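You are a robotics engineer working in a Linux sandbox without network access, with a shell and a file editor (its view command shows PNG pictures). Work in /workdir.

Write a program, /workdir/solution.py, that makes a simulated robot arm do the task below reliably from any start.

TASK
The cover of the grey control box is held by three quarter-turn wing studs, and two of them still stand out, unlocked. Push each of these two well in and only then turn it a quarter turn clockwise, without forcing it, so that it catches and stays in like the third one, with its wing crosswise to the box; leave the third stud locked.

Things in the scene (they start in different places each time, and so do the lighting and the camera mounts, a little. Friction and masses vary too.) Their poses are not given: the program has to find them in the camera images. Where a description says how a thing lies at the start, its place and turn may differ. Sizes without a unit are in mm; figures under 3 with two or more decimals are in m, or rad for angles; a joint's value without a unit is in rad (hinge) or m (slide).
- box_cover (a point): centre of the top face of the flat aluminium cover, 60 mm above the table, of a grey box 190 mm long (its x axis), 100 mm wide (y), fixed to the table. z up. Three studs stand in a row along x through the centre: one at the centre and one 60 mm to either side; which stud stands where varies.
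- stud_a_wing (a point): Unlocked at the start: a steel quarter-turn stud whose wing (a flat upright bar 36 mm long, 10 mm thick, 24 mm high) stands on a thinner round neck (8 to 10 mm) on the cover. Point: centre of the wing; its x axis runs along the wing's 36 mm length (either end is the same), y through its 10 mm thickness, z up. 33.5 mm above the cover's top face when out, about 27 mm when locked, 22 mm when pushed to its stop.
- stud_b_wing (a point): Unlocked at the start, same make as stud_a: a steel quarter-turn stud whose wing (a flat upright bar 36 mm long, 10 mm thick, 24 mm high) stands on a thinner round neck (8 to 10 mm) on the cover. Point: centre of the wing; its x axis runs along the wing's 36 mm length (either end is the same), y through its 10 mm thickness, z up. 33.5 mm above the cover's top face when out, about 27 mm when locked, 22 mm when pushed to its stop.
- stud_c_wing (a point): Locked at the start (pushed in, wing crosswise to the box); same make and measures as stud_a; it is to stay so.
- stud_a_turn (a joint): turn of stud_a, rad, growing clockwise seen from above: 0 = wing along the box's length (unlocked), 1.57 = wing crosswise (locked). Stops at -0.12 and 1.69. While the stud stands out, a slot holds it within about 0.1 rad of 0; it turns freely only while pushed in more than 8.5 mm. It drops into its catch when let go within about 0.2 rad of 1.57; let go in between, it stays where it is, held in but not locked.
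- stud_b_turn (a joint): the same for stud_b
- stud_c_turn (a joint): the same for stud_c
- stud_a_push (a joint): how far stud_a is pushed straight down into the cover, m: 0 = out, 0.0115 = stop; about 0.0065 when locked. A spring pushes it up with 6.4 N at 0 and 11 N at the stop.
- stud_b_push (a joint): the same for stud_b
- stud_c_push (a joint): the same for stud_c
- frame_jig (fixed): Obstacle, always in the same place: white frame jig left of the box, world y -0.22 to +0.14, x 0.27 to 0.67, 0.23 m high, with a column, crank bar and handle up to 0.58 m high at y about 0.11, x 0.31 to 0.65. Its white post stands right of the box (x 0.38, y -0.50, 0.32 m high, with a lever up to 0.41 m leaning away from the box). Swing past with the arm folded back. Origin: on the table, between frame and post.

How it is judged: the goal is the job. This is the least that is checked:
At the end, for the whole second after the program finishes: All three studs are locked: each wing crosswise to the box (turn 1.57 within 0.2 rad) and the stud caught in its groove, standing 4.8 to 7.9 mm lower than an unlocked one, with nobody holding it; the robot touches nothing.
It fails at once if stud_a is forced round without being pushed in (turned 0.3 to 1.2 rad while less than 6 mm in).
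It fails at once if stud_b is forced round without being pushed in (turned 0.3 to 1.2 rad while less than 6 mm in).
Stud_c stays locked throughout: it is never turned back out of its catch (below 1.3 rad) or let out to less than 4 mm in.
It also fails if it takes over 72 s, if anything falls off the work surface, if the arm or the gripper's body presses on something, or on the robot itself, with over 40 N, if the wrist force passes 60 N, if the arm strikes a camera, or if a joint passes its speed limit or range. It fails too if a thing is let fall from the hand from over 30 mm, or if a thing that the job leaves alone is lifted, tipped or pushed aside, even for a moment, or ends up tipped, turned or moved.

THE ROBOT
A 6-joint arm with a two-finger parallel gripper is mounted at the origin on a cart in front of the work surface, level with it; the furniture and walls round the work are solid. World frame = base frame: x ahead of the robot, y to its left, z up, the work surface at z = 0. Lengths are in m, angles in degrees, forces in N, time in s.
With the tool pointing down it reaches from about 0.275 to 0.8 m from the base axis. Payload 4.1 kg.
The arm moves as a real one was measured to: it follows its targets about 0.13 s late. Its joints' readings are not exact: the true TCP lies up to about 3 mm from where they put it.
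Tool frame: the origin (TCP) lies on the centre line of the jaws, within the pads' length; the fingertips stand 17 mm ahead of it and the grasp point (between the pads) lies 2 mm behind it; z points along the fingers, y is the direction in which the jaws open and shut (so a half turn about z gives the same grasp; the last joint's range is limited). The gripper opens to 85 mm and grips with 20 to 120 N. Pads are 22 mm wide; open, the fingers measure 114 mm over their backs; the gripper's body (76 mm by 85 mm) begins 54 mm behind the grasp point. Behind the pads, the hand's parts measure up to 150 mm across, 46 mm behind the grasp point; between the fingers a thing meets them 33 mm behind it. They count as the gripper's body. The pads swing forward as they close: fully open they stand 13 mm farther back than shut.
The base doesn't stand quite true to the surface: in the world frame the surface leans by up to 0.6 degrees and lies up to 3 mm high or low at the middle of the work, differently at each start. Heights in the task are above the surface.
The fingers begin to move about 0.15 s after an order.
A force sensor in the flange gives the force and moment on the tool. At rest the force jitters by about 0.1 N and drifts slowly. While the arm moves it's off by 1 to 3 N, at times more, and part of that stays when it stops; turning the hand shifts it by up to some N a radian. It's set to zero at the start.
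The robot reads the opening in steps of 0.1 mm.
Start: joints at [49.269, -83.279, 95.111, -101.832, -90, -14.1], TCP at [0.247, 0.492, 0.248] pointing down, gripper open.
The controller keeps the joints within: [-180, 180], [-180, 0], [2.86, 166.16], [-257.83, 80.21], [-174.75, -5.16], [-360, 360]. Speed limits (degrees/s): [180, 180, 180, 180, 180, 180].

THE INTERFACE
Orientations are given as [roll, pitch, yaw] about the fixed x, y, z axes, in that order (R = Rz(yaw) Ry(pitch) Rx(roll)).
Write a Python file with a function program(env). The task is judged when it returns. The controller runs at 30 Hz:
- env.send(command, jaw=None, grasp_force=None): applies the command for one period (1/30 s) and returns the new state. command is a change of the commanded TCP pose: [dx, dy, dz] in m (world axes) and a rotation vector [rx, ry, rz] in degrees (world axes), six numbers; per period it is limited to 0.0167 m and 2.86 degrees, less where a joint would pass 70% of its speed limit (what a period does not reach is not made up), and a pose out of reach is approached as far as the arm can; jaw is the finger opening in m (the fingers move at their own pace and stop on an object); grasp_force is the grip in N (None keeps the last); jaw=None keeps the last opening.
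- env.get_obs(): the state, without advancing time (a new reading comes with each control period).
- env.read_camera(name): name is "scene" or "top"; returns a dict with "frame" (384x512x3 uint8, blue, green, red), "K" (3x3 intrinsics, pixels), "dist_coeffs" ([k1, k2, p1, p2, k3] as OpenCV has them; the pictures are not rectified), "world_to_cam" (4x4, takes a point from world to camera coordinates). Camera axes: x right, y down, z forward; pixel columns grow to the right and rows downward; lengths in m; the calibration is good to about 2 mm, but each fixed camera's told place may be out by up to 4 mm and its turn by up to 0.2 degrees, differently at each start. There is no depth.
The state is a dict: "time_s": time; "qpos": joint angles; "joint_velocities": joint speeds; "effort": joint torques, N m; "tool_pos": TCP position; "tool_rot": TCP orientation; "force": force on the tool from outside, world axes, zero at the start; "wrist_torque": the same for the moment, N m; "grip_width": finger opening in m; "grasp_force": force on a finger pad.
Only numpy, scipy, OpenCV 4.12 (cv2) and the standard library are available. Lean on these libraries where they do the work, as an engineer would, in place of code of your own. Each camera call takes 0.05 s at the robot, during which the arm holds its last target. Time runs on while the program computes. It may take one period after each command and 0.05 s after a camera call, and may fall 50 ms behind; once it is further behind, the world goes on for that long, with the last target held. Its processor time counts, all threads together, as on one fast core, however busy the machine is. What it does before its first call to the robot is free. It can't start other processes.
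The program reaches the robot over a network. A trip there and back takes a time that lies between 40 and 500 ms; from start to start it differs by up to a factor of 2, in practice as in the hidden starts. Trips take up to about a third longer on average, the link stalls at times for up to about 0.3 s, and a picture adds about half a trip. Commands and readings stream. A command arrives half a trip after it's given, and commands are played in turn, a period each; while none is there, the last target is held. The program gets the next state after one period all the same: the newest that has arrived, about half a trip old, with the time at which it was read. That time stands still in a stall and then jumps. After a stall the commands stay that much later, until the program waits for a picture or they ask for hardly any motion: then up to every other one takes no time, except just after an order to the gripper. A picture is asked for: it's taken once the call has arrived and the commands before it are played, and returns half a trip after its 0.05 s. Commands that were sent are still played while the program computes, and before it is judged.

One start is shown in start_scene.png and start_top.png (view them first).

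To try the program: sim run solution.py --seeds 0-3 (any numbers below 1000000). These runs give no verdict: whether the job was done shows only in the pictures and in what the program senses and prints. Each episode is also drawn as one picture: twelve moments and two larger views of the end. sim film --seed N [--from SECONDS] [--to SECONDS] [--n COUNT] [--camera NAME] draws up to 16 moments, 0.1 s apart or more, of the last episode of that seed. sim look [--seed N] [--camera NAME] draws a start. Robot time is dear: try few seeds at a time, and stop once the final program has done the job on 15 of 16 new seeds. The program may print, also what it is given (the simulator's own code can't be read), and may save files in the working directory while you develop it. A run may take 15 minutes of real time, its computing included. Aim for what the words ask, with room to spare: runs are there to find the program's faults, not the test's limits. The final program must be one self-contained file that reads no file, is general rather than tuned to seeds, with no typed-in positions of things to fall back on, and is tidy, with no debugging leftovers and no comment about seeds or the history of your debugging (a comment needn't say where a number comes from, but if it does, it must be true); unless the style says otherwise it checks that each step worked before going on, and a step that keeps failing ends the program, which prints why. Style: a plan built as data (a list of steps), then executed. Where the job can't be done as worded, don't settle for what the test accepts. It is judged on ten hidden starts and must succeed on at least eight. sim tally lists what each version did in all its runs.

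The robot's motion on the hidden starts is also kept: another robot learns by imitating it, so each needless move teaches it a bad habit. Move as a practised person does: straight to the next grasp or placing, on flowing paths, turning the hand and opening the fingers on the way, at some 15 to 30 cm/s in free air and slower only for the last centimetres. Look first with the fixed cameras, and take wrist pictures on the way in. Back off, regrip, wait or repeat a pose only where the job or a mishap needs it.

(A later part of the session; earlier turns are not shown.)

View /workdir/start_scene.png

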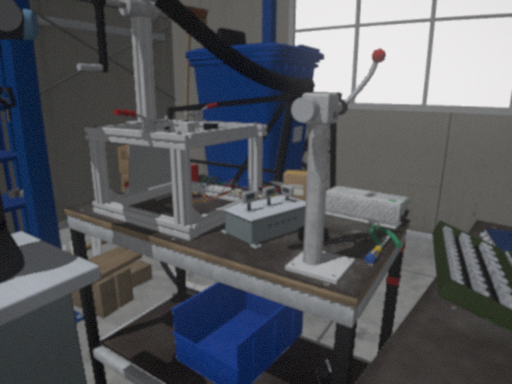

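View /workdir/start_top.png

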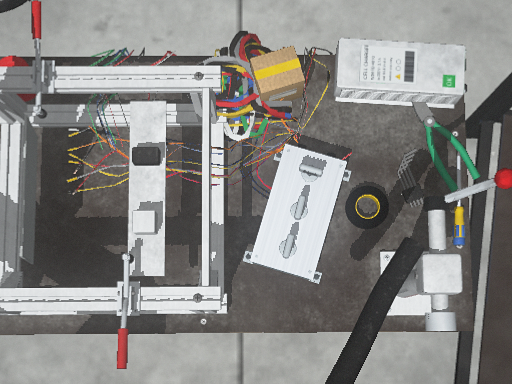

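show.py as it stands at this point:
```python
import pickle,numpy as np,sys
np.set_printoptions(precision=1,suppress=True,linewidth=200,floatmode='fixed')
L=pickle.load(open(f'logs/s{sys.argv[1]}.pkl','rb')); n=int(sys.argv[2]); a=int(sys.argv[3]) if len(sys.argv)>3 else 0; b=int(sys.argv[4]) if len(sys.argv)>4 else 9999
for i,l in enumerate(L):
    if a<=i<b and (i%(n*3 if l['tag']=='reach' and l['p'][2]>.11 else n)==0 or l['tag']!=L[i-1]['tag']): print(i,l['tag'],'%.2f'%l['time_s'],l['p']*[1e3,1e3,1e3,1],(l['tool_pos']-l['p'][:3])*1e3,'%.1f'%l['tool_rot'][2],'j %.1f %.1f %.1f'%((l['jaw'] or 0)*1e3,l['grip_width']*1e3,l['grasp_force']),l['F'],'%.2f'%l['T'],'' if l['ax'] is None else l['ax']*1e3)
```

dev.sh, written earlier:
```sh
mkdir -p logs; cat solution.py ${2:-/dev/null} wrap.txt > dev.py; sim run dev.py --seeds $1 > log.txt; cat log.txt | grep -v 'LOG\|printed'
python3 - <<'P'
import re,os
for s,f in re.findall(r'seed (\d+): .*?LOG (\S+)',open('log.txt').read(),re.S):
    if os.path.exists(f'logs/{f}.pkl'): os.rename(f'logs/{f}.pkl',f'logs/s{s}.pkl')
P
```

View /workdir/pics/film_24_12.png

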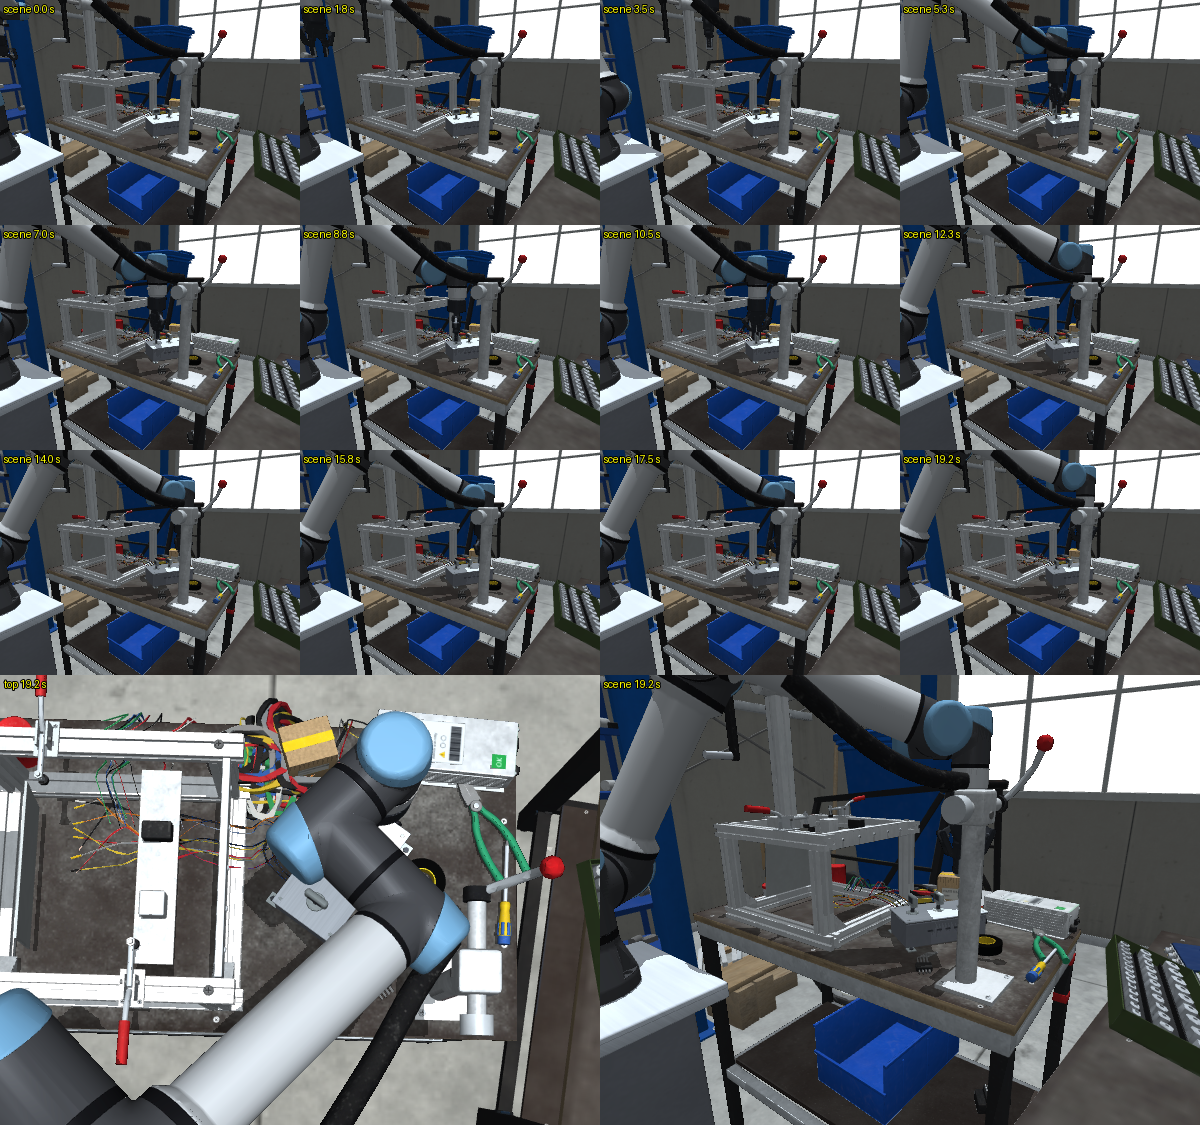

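```bash
cd /workdir; cat > stress_t.txt <<'E'

_find=find_unlocked_studs
def find_unlocked_studs(p):
    global CEN
    CEN=fit_cover(p,*search_cover(p))
    s,y=_find(p)
    return [q+rot2(y)@np.array(ERR) for q in s],y
_bp=build_plan
def build_plan(job):
    def audit():
        arm=job.arm; c,y=CEN; off=job.offset+rot2(y)@np.array(ERR); print('true offset',off*1e3)
        if PROBE:
          for k in (.06,0,-.06):
            xy=c+rot2(y)@[k,0]+off
            for p in flowing_path([arm.target,(*arm.target[:2],.14,arm.target[3]),(*xy,.14,arm.target[3]),(*xy,.125,arm.target[3])]): arm.send(p,jaw=0)
            S=[]
            for _ in range(12): arm.send(); S.append(arm.state)
            arm.tare(S[-4:])
            while arm.force[2]<3.5 and arm.target[2]>.105: arm.send(arm.target-[0,0,.0002,0])
            print('wing top at TCP z',round(arm.pose[2]*1e3,1))
        t=arm.target
        for p in flowing_path([t,(*t[:2],.25,t[3]),(t[0]-.04,t[1],.36,t[3]),(.23,-.08,.36,t[3])]): arm.send(p)
    return _bp(job)+[Step('audit',audit)]
E
(echo "ERR=(.007,-.008); PROBE=True"; cat stress_t.txt) > st.txt; bash dev.sh 8 st.txt; python3 show.py 8 3 140 330
(echo "ERR=(-.008,.007); PROBE=False"; cat stress_t.txt) > st.txt; bash dev.sh 6 st.txt;  python3 show.py 6 3 140 330
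```

```text
seed 8: ran (30.03 s, 0.1 s of it while the program computed)
  peaks (forces smoothed over 0.04 s; joint_speed as a share of its limit): {'wrist_N': 19.76, 'joint_speed': 0.43}
    true offset [2.21006395 3.53203369]
    wing top at TCP z 115.6
    wing top at TCP z 115.8
    wing top at TCP z 115.8
    Both studs are pushed in, turned crosswise and seated in their catches.
seed 8 drawn, picture: /workdir/pics/film_25_8.png
1 run
141 reach 4.94 [ 520.3 -353.1  109.4   24.2] [-0.3  0.0 18.7] 24.2 j 36.0 36.0 0.0 [-1.9  0.7  0.9] -0.01 
144 reach 5.04 [ 520.3 -353.1  105.4   24.2] [-0.2  0.0 15.6] 24.2 j 36.0 36.0 0.0 [-1.2 -0.9  1.2] 0.00 
147 reach 5.14 [ 520.3 -353.1  101.4   24.2] [-0.0 -0.0 15.1] 24.2 j 36.0 36.0 0.0 [-1.1 -1.0  0.9] -0.01 
150 reach 5.24 [ 520.3 -353.1   99.5   24.2] [-0.0 -0.0 12.9] 24.2 j 36.0 36.0 0.0 [-0.9 -0.4  1.1] 0.01 
151 grip 5.28 [ 520.3 -353.1   99.5   24.2] [-0.0 -0.0 11.5] 24.2 j 35.3 36.0 0.0 [-0.5  0.3 -0.7] -0.00 
153 grip 5.34 [ 520.3 -353.1   99.5   24.2] [-0.0 -0.0  8.9] 24.2 j 34.0 36.0 0.0 [-0.6 -0.5  0.2] -0.01 
156 grip 5.44 [ 520.3 -353.1   99.5   24.2] [-0.0 -0.0  4.9] 24.2 j 32.0 36.0 0.0 [ 0.6 -0.1  0.6] -0.02 
159 grip 5.54 [ 520.3 -353.1   99.5   24.2] [-0.0  0.0  1.5] 24.2 j 30.0 36.0 0.0 [-0.2  0.3 -0.9] -0.00 
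162 grip 5.64 [ 520.3 -353.1   99.5   24.2] [-0.0  0.0  0.2] 24.2 j 28.0 36.0 0.0 [ 0.1  0.2 -0.2] -0.00 
165 grip 5.74 [ 520.3 -353.1   99.5   24.2] [-0.0  0.0  0.0] 24.2 j 26.9 34.2 0.0 [-0.2 -0.1  0.4] 0.01 
168 grip 5.84 [ 520.3 -353.1   99.5   24.2] [-0.0 -0.0 -0.0] 24.2 j 24.9 32.1 0.0 [ 0.3 -0.1  0.2] 0.00 
171 grip 5.94 [ 520.3 -353.1   99.5   24.2] [-0.0  0.0 -0.0] 24.2 j 22.9 30.2 0.0 [-0.0  0.0  0.5] -0.00 
174 grip 6.04 [ 519.9 -352.2   99.5   24.2] [ 0.3 -0.7  0.0] 24.2 j 20.9 28.3 3.5 [-4.3  5.2  5.8] 0.02 
177 grip 6.14 [ 518.7 -349.4   99.5   24.2] [ 1.5 -3.1  0.0] 24.2 j 19.7 27.1 5.2 [-5.6  7.7  6.3] 0.01 
180 grip 6.24 [ 517.4 -346.7   99.5   24.2] [ 2.5 -5.3 -0.2] 24.2 j 17.8 25.2 7.9 [-8.4 12.6  6.5] -0.02 
183 grip 6.34 [ 516.2 -344.0   99.5   24.2] [ 3.5 -7.3 -0.6] 24.2 j 15.9 23.2 9.7 [-9.6 17.2  7.0] -0.04 
186 grip 6.44 [ 516.3 -344.1   99.5   24.2] [ 2.8 -5.8 -0.4] 24.2 j 13.9 21.2 6.3 [-6.5 10.0  6.1] -0.02 
189 grip 6.54 [ 516.3 -344.1   99.5   24.2] [ 2.0 -4.3  0.0] 24.2 j 12.3 19.8 0.0 [ 0.3 -1.4 -0.0] 0.02 
192 grip 6.64 [ 516.3 -344.1   99.5   24.2] [ 0.9 -1.9  0.0] 24.2 j 10.6 17.9 0.0 [-0.1 -0.2  0.5] 0.02 
195 grip 6.74 [ 516.3 -344.1   99.5   24.2] [ 0.2 -0.4  0.0] 24.2 j 8.7 16.0 0.0 [ 0.6 -0.2  0.4] 0.02 
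198 grip 6.84 [ 516.3 -344.1   99.5   24.2] [ 0.0 -0.1  0.0] 24.2 j 6.7 14.1 0.0 [ 0.5 -0.4 -0.3] 0.01 
201 grip 6.94 [ 516.3 -344.1   99.5   24.2] [ 0.0 -0.0  0.0] 24.2 j 4.7 12.3 0.0 [ 1.0 -0.6 -0.1] 0.01 
204 grip 7.04 [ 516.3 -344.1   99.5   24.2] [ 0.0  0.0 -0.0] 24.2 j 3.4 10.8 0.0 [ 0.9 -0.6 -0.1] 0.01 
207 grip 7.14 [ 516.3 -344.1   99.5   24.2] [ 0.0 -0.0  0.1] 24.2 j 0.0 9.6 20.9 [ 0.4 -0.5  0.6] 0.01 
208 push 7.17 [ 516.3 -344.2   99.4   24.2] [-0.0  0.0  0.1] 24.2 j 0.0 9.6 20.9 [ 0.5 -0.5  0.7] -0.00 [ 516.3 -344.2   -0.0]
210 push 7.24 [ 516.3 -344.2   98.7   24.2] [-0.0  0.0  0.8] 24.2 j 0.0 9.6 20.9 [ 0.6 -0.7  0.5] 0.01 [ 516.3 -344.2   -0.0]
213 push 7.34 [ 516.3 -344.2   96.7   24.2] [-0.1  0.0  2.9] 24.2 j 0.0 9.6 20.9 [ 0.9 -0.7  0.4] 0.01 [ 516.3 -344.2   -0.0]
216 push 7.44 [ 516.3 -344.2   93.9   24.2] [-0.0  0.0  5.7] 24.2 j 0.0 9.2 47.1 [ 0.2 -0.7  1.5] 0.00 [ 516.3 -344.2   -0.0]
219 push 7.54 [ 516.3 -344.2   91.0   24.2] [ 0.0 -0.0  8.5] 24.2 j 0.0 9.2 47.8 [-1.4  1.5  7.1] 0.01 [ 516.3 -344.2    0.0]
222 push 7.64 [ 516.2 -344.1   89.0   24.2] [ 0.1 -0.1  9.5] 24.2 j 0.0 9.2 47.9 [-2.8  2.9  7.4] -0.01 [ 516.3 -344.1    0.0]
225 push 7.74 [ 516.2 -344.0   88.2   24.2] [ 0.2 -0.2  8.1] 24.2 j 0.0 9.2 48.0 [-2.8  2.9  9.1] -0.02 [ 516.2 -344.0    0.0]
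228 push 7.84 [ 516.1 -344.0   88.2   24.2] [ 0.2 -0.2  5.4] 24.2 j 0.0 9.2 48.2 [-4.2  3.2  9.6] 0.01 [ 516.2 -344.0    0.0]
231 push 7.94 [ 516.1 -344.0   88.2   24.2] [ 0.2 -0.2  2.9] 24.2 j 0.0 9.2 48.3 [-3.3  2.1  9.7] 0.00 [ 516.2 -344.0    0.0]
234 push 8.04 [ 516.1 -344.0   88.2   24.2] [ 0.2 -0.2  1.4] 24.2 j 0.0 9.2 48.3 [-3.0  1.9 10.7] 0.01 [ 516.1 -344.0    0.1]
236 turn 8.11 [ 516.1 -344.0   88.2   24.1] [ 0.2 -0.2  0.9] 24.2 j 0.0 9.2 48.3 [-3.4  2.0 11.4] 0.00 [ 516.1 -344.0    0.1]
237 turn 8.14 [ 516.1 -344.0   88.2   23.9] [ 0.2 -0.2  0.9] 24.2 j 0.0 9.2 48.4 [-3.3  1.9 11.0] 0.00 [ 516.1 -344.0    0.1]
240 turn 8.24 [ 516.0 -344.0   88.2   22.3] [ 0.2 -0.2  0.8] 24.2 j 0.0 9.2 48.4 [-2.6  1.7 11.3] 0.02 [ 516.1 -344.0    0.1]
243 turn 8.34 [ 516.0 -344.1   88.2   19.4] [ 0.2 -0.2  0.8] 23.7 j 0.0 9.2 48.3 [-1.9  1.3 10.7] 0.02 [ 516.1 -344.1    0.0]
246 turn 8.44 [ 516.1 -344.3   88.2   15.3] [ 0.1 -0.0  0.8] 22.1 j 0.0 9.2 48.3 [-2.1  1.8 10.6] 0.00 [ 515.0 -344.6   -1.2]
249 turn 8.54 [ 516.2 -344.6   88.2   10.1] [0.1 0.1 0.8] 19.3 j 0.0 9.2 48.4 [-1.7  1.7 10.9] 0.01 [ 514.2 -344.9   -2.0]
252 turn 8.64 [ 516.3 -345.1   88.2    3.9] [0.0 0.5 0.9] 15.3 j 0.0 9.2 48.4 [-2.0  1.3 11.0] -0.00 [ 513.2 -345.4   -3.1]
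255 turn 8.74 [ 516.4 -345.6   88.2   -3.0] [0.1 0.6 0.9] 10.2 j 0.0 9.2 48.5 [-3.4  3.6 10.7] 0.01 [ 513.1 -345.4   -3.3]
258 turn 8.84 [ 516.3 -345.8   88.2  -10.4] [0.2 0.4 0.9] 4.2 j 0.0 9.2 48.5 [-2.2  3.2  9.0] 0.00 [ 513.4 -345.3   -3.0]
261 turn 8.94 [ 516.2 -346.4   88.2  -18.2] [0.3 0.5 0.9] -2.6 j 0.0 9.2 48.4 [-1.1  2.8  9.8] 0.01 [ 513.2 -345.4   -3.2]
264 turn 9.04 [ 516.1 -346.9   88.2  -26.0] [0.4 0.7 0.9] -10.0 j 0.0 9.2 48.4 [-0.8  3.2 10.0] 0.01 [ 513.0 -345.4   -3.4]
267 turn 9.14 [ 515.8 -347.4   88.2  -33.7] [0.6 0.6 0.9] -17.7 j 0.0 9.2 48.5 [-2.1  2.8 11.2] 0.02 [ 512.9 -345.5   -3.5]
270 turn 9.24 [ 515.5 -347.7   88.2  -41.0] [0.7 0.5 0.8] -25.4 j 0.0 9.2 48.4 [-3.5  5.7 10.6] 0.02 [ 512.9 -345.5   -3.5]
273 turn 9.34 [ 515.2 -347.9   88.2  -47.7] [0.7 0.2 0.8] -33.1 j 0.0 9.2 48.4 [-1.6  6.0 10.4] 0.03 [ 513.0 -345.4   -3.3]
276 turn 9.44 [ 515.0 -348.1   88.2  -53.6] [0.7 0.1 0.8] -40.3 j 0.0 9.2 48.4 [-1.3  5.3  8.1] 0.05 [ 513.0 -345.4   -3.3]
279 turn 9.54 [ 514.7 -348.2   88.2  -58.4] [ 0.7 -0.1  0.9] -47.0 j 0.0 9.2 48.4 [-1.7  5.9 10.0] 0.05 [ 513.0 -345.4   -3.3]
282 turn 9.64 [ 514.5 -348.4   88.2  -62.1] [ 0.6 -0.2  0.9] -52.9 j 0.0 9.2 48.4 [-2.1  4.9 10.6] 0.06 [ 513.0 -345.4   -3.3]
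285 turn 9.74 [ 514.4 -348.5   88.2  -64.6] [ 0.5 -0.2  0.9] -57.8 j 0.0 9.2 48.4 [-0.5  6.2 10.5] 0.05 [ 512.9 -345.4   -3.4]
288 turn 9.84 [ 514.4 -348.6   88.2  -65.7] [ 0.3 -0.3  0.8] -61.6 j 0.0 9.2 48.4 [ 0.3  6.2 10.5] 0.07 [ 513.0 -345.5   -3.4]
291 turn 9.94 [ 514.4 -348.5   88.2  -65.8] [ 0.1 -0.4  0.8] -64.1 j 0.0 9.2 48.4 [ 0.3  6.3 10.8] 0.07 [ 513.0 -345.4   -3.4]
292 seat 9.97 [ 514.4 -348.5   88.3  -65.8] [ 0.1 -0.5  0.7] -64.7 j 0.0 9.2 48.4 [-1.2  5.8 10.4] 0.07 [ 513.0 -345.4   -3.4]
294 seat 10.04 [ 514.4 -348.5   89.2  -65.8] [ 0.1 -0.5 -0.1] -65.4 j 0.0 9.2 48.4 [-1.2  6.1  9.8] 0.08 [ 513.0 -345.4   -3.4]
297 seat 10.14 [ 514.3 -348.5   91.1  -65.8] [ 0.1 -0.5 -1.8] -65.7 j 0.0 9.2 48.3 [-0.7  5.7 10.4] 0.09 [ 513.0 -345.4   -3.4]
300 seat 10.24 [ 514.3 -348.5   92.1  -65.8] [ 0.1 -0.4 -1.5] -65.8 j 0.0 9.2 48.3 [0.1 5.7 9.2] 0.07 [ 513.0 -345.4   -3.4]
303 seat 10.34 [ 514.4 -348.5   92.1  -65.8] [ 0.0 -0.5 -0.0] -65.8 j 0.0 9.2 48.2 [0.3 5.1 8.6] 0.06 [ 513.0 -345.4   -3.4]
304 open 10.38 [ 514.4 -348.5   92.1  -65.8] [ 0.0 -0.5  0.3] -65.8 j 24.0 9.2 48.2 [-0.1  5.4  8.6] 0.06 [ 513.0 -345.4   -3.4]
306 open 10.44 [ 514.4 -348.5   92.1  -65.8] [ 0.0 -0.4  0.6] -65.8 j 0.0 9.2 48.2 [-0.3  5.1  8.7] 0.07 [ 513.0 -345.4   -3.4]
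309 open 10.54 [ 514.4 -348.5   92.1  -65.8] [ 0.1 -0.5  0.7] -65.8 j 0.0 9.2 48.2 [0.2 5.2 8.6] 0.07 [ 513.0 -345.4   -3.4]
312 reach 10.64 [ 514.4 -348.5   92.7  -65.8] [ 0.0 -0.1 -0.5] -65.8 j 24.0 21.2 0.0 [3.6 5.3 1.0] 0.05 [ 513.0 -345.4   -3.4]
315 reach 10.74 [ 514.4 -348.5   98.3  -65.8] [-0.0  0.0 -6.1] -65.8 j 24.0 24.0 0.0 [3.6 4.8 0.3] 0.05 [ 513.0 -345.4   -3.4]
324 reach 11.02 [ 516.6 -347.3  132.0  -62.0] [ -2.1  -1.1 -20.2] -65.5 j 24.0 24.0 0.0 [ 3.8  6.4 -0.2] 0.05 [ 513.0 -345.4   -3.4]
seed 6: ran (21.97 s, 0.11 s of it while the program computed)
  peaks (forces smoothed over 0.04 s; joint_speed as a share of its limit): {'wrist_N': 17.17, 'joint_speed': 0.43}
    true offset [-0.86328973  3.76187924]
    Both studs are pushed in, turned crosswise and seated in their catches.
seed 6 drawn, picture: /workdir/pics/film_26_6.png
1 run
141 reach 4.97 [ 417.1 -295.1  100.5  -14.2] [-0.1  0.0 16.3] -14.2 j 36.0 36.0 0.0 [0.3 0.0 0.1] 0.01 
144 grip 5.06 [ 417.1 -295.1   99.5  -14.2] [-0.0 -0.0 13.5] -14.2 j 35.3 36.0 0.0 [ 0.8 -0.5 -0.1] 0.02 
147 grip 5.17 [ 417.1 -295.1   99.5  -14.2] [-0.0 -0.0  9.1] -14.2 j 33.3 36.0 0.0 [-0.1 -0.1 -0.4] 0.03 
150 grip 5.26 [ 417.1 -295.1   99.5  -14.2] [-0.0 -0.0  5.5] -14.2 j 31.3 36.0 0.0 [-0.4  0.5 -0.0] -0.01 
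153 grip 5.37 [ 417.1 -295.1   99.5  -14.2] [-0.0  0.0  1.7] -14.2 j 29.3 36.0 0.0 [ 0.3 -0.1  0.3] -0.01 
156 grip 5.47 [ 417.1 -295.1   99.5  -14.2] [-0.0  0.0  0.3] -14.2 j 28.0 36.0 0.0 [ 0.6 -0.0  0.7] 0.00 
159 grip 5.57 [ 417.1 -295.1   99.5  -14.2] [-0.0  0.0  0.0] -14.2 j 26.9 34.2 0.0 [-0.3 -0.6  0.1] 0.02 
162 grip 5.67 [ 417.1 -295.1   99.5  -14.2] [-0.0  0.0  0.0] -14.2 j 24.9 32.1 0.0 [-0.1 -0.5  0.1] 0.01 
165 grip 5.77 [ 417.1 -295.1   99.5  -14.2] [-0.0  0.0 -0.0] -14.2 j 22.9 30.2 0.0 [ 0.1 -0.4  0.3] 0.02 
168 grip 5.87 [ 417.1 -295.1   99.5  -14.2] [-0.0 -0.0 -0.0] -14.2 j 20.9 28.1 0.0 [ 0.2 -0.5  0.1] 0.01 
171 grip 5.97 [ 417.1 -295.1   99.5  -14.2] [-0.0 -0.0 -0.0] -14.2 j 20.0 27.5 0.0 [ 0.1 -0.4 -0.1] 0.02 
174 grip 6.07 [ 417.1 -295.1   99.5  -14.2] [-0.0 -0.0  0.0] -14.2 j 18.3 25.6 0.0 [-0.2 -0.6  0.1] 0.02 
177 grip 6.16 [ 417.1 -295.1   99.5  -14.2] [-0.0 -0.0 -0.0] -14.2 j 16.4 23.8 0.0 [ 0.1 -0.3  0.3] 0.01 
180 grip 6.27 [ 417.1 -295.1   99.5  -14.2] [-0.0 -0.0 -0.0] -14.2 j 14.5 21.6 0.0 [-0.2 -0.3  0.2] 0.02 
183 grip 6.37 [ 417.1 -295.1   99.5  -14.2] [-0.0 -0.0 -0.0] -14.2 j 12.5 20.0 0.0 [ 0.2 -0.5  0.1] 0.02 
186 grip 6.47 [ 417.1 -295.1   99.5  -14.2] [-0.0 -0.0  0.0] -14.2 j 11.5 19.1 0.0 [ 0.2 -0.4  0.0] 0.01 
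189 grip 6.57 [ 416.8 -296.1   99.5  -14.2] [0.2 0.8 0.0] -14.2 j 9.8 17.2 1.4 [-0.5 -3.4 -0.6] -0.02 
192 grip 6.67 [ 416.1 -298.9   99.5  -14.2] [0.9 3.3 0.1] -14.2 j 8.1 15.4 3.8 [-0.4 -8.0 -3.3] -0.06 
195 grip 6.77 [ 416.1 -298.8   99.5  -14.2] [0.7 2.7 0.2] -14.3 j 6.1 13.5 6.6 [ -1.0 -13.2  -5.9] -0.08 
198 grip 6.87 [ 416.1 -298.8   99.5  -14.2] [0.6 2.2 0.3] -14.3 j 4.3 12.1 7.9 [ -0.8 -15.7  -7.2] -0.10 
201 grip 6.97 [ 416.1 -298.9   99.5  -14.2] [0.3 1.2 0.2] -14.3 j 3.4 10.8 5.7 [ -0.6 -11.6  -4.9] -0.07 
204 grip 7.07 [ 416.1 -298.9   99.5  -14.2] [0.1 0.2 0.2] -14.2 j 0.0 9.6 20.1 [-0.9 -0.7  2.4] -0.04 
205 push 7.10 [ 416.2 -298.8   99.4  -14.2] [ 0.1 -0.0  0.3] -14.2 j 0.0 9.6 20.2 [-1.3  0.3  2.6] -0.01 [ 416.2 -298.8   -0.0]
207 push 7.17 [ 416.1 -298.7   98.7  -14.2] [ 0.1 -0.1  0.9] -14.2 j 0.0 9.6 20.2 [-1.0  0.7  2.8] -0.01 [ 416.1 -298.7    0.0]
210 push 7.27 [ 416.1 -298.7   96.7  -14.2] [ 0.1 -0.1  3.0] -14.2 j 0.0 9.6 20.2 [-1.0  1.8  3.2] -0.01 [ 416.1 -298.7    0.0]
213 push 7.37 [ 416.1 -298.7   93.9  -14.2] [ 0.1 -0.2  5.8] -14.2 j 0.0 9.2 47.8 [-1.7  2.5  5.3] -0.00 [ 416.1 -298.7   -0.0]
216 push 7.47 [ 416.1 -298.7   91.0  -14.2] [ 0.1 -0.1  8.6] -14.2 j 0.0 9.2 47.9 [-1.7  2.0  6.1] -0.00 [ 416.1 -298.7    0.0]
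219 push 7.57 [ 416.1 -298.7   89.0  -14.2] [ 0.2 -0.1  9.9] -14.2 j 0.0 9.2 47.9 [-1.9  1.6  6.1] 0.02 [ 416.1 -298.7    0.0]
222 push 7.67 [ 416.1 -298.6   88.2  -14.2] [ 0.1 -0.1  8.8] -14.2 j 0.0 9.2 48.0 [-1.4  2.8  7.1] 0.01 [ 416.1 -298.6    0.0]
225 push 7.77 [ 416.1 -298.6   88.2  -14.2] [ 0.1 -0.2  6.2] -14.2 j 0.0 9.2 48.2 [-1.9  2.6  8.4] 0.02 [ 416.1 -298.6    0.0]
228 push 7.87 [ 416.1 -298.6   88.2  -14.2] [ 0.2 -0.2  3.5] -14.2 j 0.0 9.2 48.3 [-2.9  2.9  9.9] -0.01 [ 416.1 -298.6    0.0]
231 push 7.97 [ 416.0 -298.5   88.2  -14.2] [ 0.2 -0.2  1.6] -14.2 j 0.0 9.2 48.4 [-2.8  2.7 10.1] -0.00 [ 416.1 -298.6    0.1]
233 turn 8.03 [ 416.0 -298.5   88.2  -14.3] [ 0.2 -0.2  1.0] -14.2 j 0.0 9.2 48.5 [-3.1  2.5 10.1] 0.02 [ 416.1 -298.6    0.1]
234 turn 8.07 [ 416.0 -298.5   88.2  -14.5] [ 0.2 -0.2  0.7] -14.2 j 0.0 9.2 48.5 [-3.4  2.2  9.6] 0.00 [ 416.1 -298.6    0.1]
237 turn 8.17 [ 416.0 -298.5   88.2  -16.1] [ 0.2 -0.2  0.6] -14.2 j 0.0 9.2 48.5 [-3.1  2.4 10.4] 0.01 [ 416.0 -298.6    0.1]
240 turn 8.26 [ 416.0 -298.6   88.2  -19.0] [ 0.2 -0.2  0.5] -14.4 j 0.0 9.2 48.5 [-2.2  2.3  9.5] 0.03 [ 416.0 -298.6    0.1]
243 turn 8.37 [ 416.0 -298.4   88.2  -23.1] [ 0.2 -0.2  0.5] -15.6 j 0.0 9.2 48.6 [-2.6  2.9 10.4] 0.03 [ 416.5 -298.7    0.6]
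246 turn 8.46 [ 416.3 -297.5   88.2  -28.3] [-0.1 -1.0  0.5] -17.7 j 0.0 9.2 48.6 [-2.5  4.6 10.3] 0.04 [ 420.1 -299.5    4.2]
249 turn 8.57 [ 416.8 -296.5   88.2  -34.5] [-0.5 -1.7  0.4] -21.6 j 0.0 9.2 48.6 [-0.5  7.7 10.6] 0.06 [ 421.9 -300.0    6.2]
252 turn 8.67 [ 417.5 -295.7   88.2  -41.4] [-0.9 -1.9  0.4] -26.3 j 0.0 9.2 48.5 [-0.7  4.4  9.8] 0.07 [ 422.6 -300.2    6.8]
255 turn 8.77 [ 418.0 -295.3   88.2  -48.8] [-1.0 -1.6  0.5] -32.1 j 0.0 9.2 48.5 [-2.2  1.8  9.9] 0.06 [ 422.2 -300.1    6.3]
258 turn 8.87 [ 418.7 -294.9   88.2  -56.6] [-1.2 -1.3  0.6] -38.7 j 0.0 9.2 48.5 [-2.5 -0.6 10.3] 0.10 [ 422.0 -300.0    6.1]
261 turn 8.97 [ 419.4 -294.5   88.2  -64.4] [-1.3 -1.1  0.6] -45.9 j 0.0 9.2 48.6 [-1.5  1.3  9.9] 0.08 [ 422.0 -300.0    6.1]
264 turn 9.07 [ 420.3 -294.2   88.2  -72.1] [-1.6 -1.0  0.6] -53.4 j 0.0 9.2 48.6 [-2.0  1.2  9.9] 0.11 [ 422.2 -300.1    6.2]
267 turn 9.17 [ 421.0 -294.0   88.2  -79.4] [-1.6 -0.8  0.6] -61.2 j 0.0 9.2 48.6 [-3.5  0.9 10.4] 0.12 [ 422.2 -300.1    6.2]
270 turn 9.26 [ 421.7 -294.0   88.2  -86.1] [-1.6 -0.4  0.6] -68.3 j 0.0 9.2 48.5 [-2.7 -0.1  8.3] 0.11 [ 422.2 -300.1    6.1]
273 turn 9.37 [ 422.5 -294.0   88.2  -91.9] [-1.4 -0.2  0.6] -76.3 j 0.0 9.2 48.5 [-1.5  0.2  8.9] 0.13 [ 422.3 -300.2    6.2]
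276 turn 9.47 [ 423.1 -294.0   88.2  -96.8] [-1.3 -0.1  0.6] -83.2 j 0.0 9.2 48.5 [-3.5  0.9  9.5] 0.12 [ 422.3 -300.2    6.3]
279 turn 9.57 [ 423.4 -294.1   88.2 -100.5] [-0.9  0.0  0.6] -89.4 j 0.0 9.2 48.5 [-3.2  1.4  9.2] 0.09 [ 422.3 -300.2    6.2]
282 turn 9.66 [ 423.7 -294.1   88.2 -103.0] [-0.6  0.1  0.6] -94.2 j 0.0 9.2 48.5 [-3.6  1.0  8.7] 0.09 [ 422.3 -300.2    6.2]
285 turn 9.77 [ 423.8 -294.2   88.2 -104.1] [-0.2  0.0  0.6] -98.8 j 0.0 9.2 48.5 [-4.5 -0.1  9.2] 0.10 [ 422.3 -300.2    6.2]
288 turn 9.87 [ 423.8 -294.2   88.2 -104.2] [ 0.1 -0.0  0.6] -101.8 j 0.0 9.2 48.5 [-5.0  1.3  8.7] 0.09 [ 422.3 -300.2    6.2]
291 seat 9.97 [ 423.8 -294.2   88.3 -104.2] [ 0.3 -0.1  0.5] -103.5 j 0.0 9.2 48.5 [-4.6  1.3  8.9] 0.07 [ 422.3 -300.2    6.2]
294 seat 10.07 [ 423.8 -294.2   89.8 -104.2] [ 0.3 -0.1 -1.0] -104.0 j 0.0 9.2 48.5 [-4.5  1.7  9.6] 0.05 [ 422.3 -300.2    6.2]
297 seat 10.17 [ 423.8 -294.2   91.6 -104.2] [ 0.3 -0.1 -2.5] -104.2 j 0.0 9.2 48.5 [-4.4  1.2  9.5] 0.08 [ 422.3 -300.2    6.2]
300 seat 10.27 [ 423.8 -294.2   92.1 -104.2] [ 0.3 -0.1 -1.7] -104.2 j 0.0 9.2 48.4 [-3.6  0.5  8.0] 0.09 [ 422.3 -300.2    6.2]
303 seat 10.37 [ 423.9 -294.2   92.1 -104.2] [ 0.3 -0.0 -0.2] -104.2 j 0.0 9.2 48.4 [-4.9  0.3  7.5] 0.10 [ 422.3 -300.2    6.2]
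304 open 10.40 [ 423.9 -294.2   92.1 -104.2] [ 0.3 -0.1  0.1] -104.2 j 24.0 9.2 48.4 [-4.8  0.1  8.0] 0.11 [ 422.3 -300.2    6.2]
306 open 10.47 [ 423.9 -294.2   92.1 -104.2] [ 0.3 -0.0  0.4] -104.2 j 0.0 9.2 48.3 [-4.3  0.4  7.6] 0.10 [ 422.3 -300.2    6.2]
309 open 10.56 [ 423.9 -294.2   92.1 -104.2] [ 0.3 -0.1  0.5] -104.2 j 0.0 9.2 48.3 [-4.1  0.1  7.7] 0.10 [ 422.3 -300.2    6.2]
312 open 10.67 [ 423.9 -294.2   92.1 -104.2] [ 0.1 -0.0  0.2] -104.2 j 0.0 16.3 0.0 [-4.7 -3.3 -1.0] 0.10 [ 422.3 -300.2    6.2]
313 reach 10.69 [ 423.9 -294.2   92.7 -104.2] [ 0.1 -0.0 -0.5] -104.2 j 24.0 20.0 0.0 [-5.3 -3.2 -0.5] 0.11 [ 422.3 -300.2    6.2]
315 reach 10.77 [ 423.9 -294.2   95.6 -104.2] [-0.0  0.0 -3.5] -104.2 j 24.0 24.0 0.0 [-5.3 -3.1 -0.6] 0.10 [ 422.3 -300.2    6.2]
318 reach 10.86 [ 423.9 -294.2  106.1 -104.2] [ -0.1   0.1 -13.7] -104.2 j 24.0 24.0 0.0 [-4.7 -3.1 -0.6] 0.10 [ 422.3 -300.2    6.2]
324 reach 11.07 [ 427.2 -295.3  129.6 -101.6] [ -3.3   1.1 -23.3] -104.1 j 24.0 24.0 0.0 [-4.8 -2.5 -1.3] 0.07 [ 422.3 -300.2    6.2]
```

View /workdir/pics/film_25_8.png

View /workdir/pics/film_26_6.png

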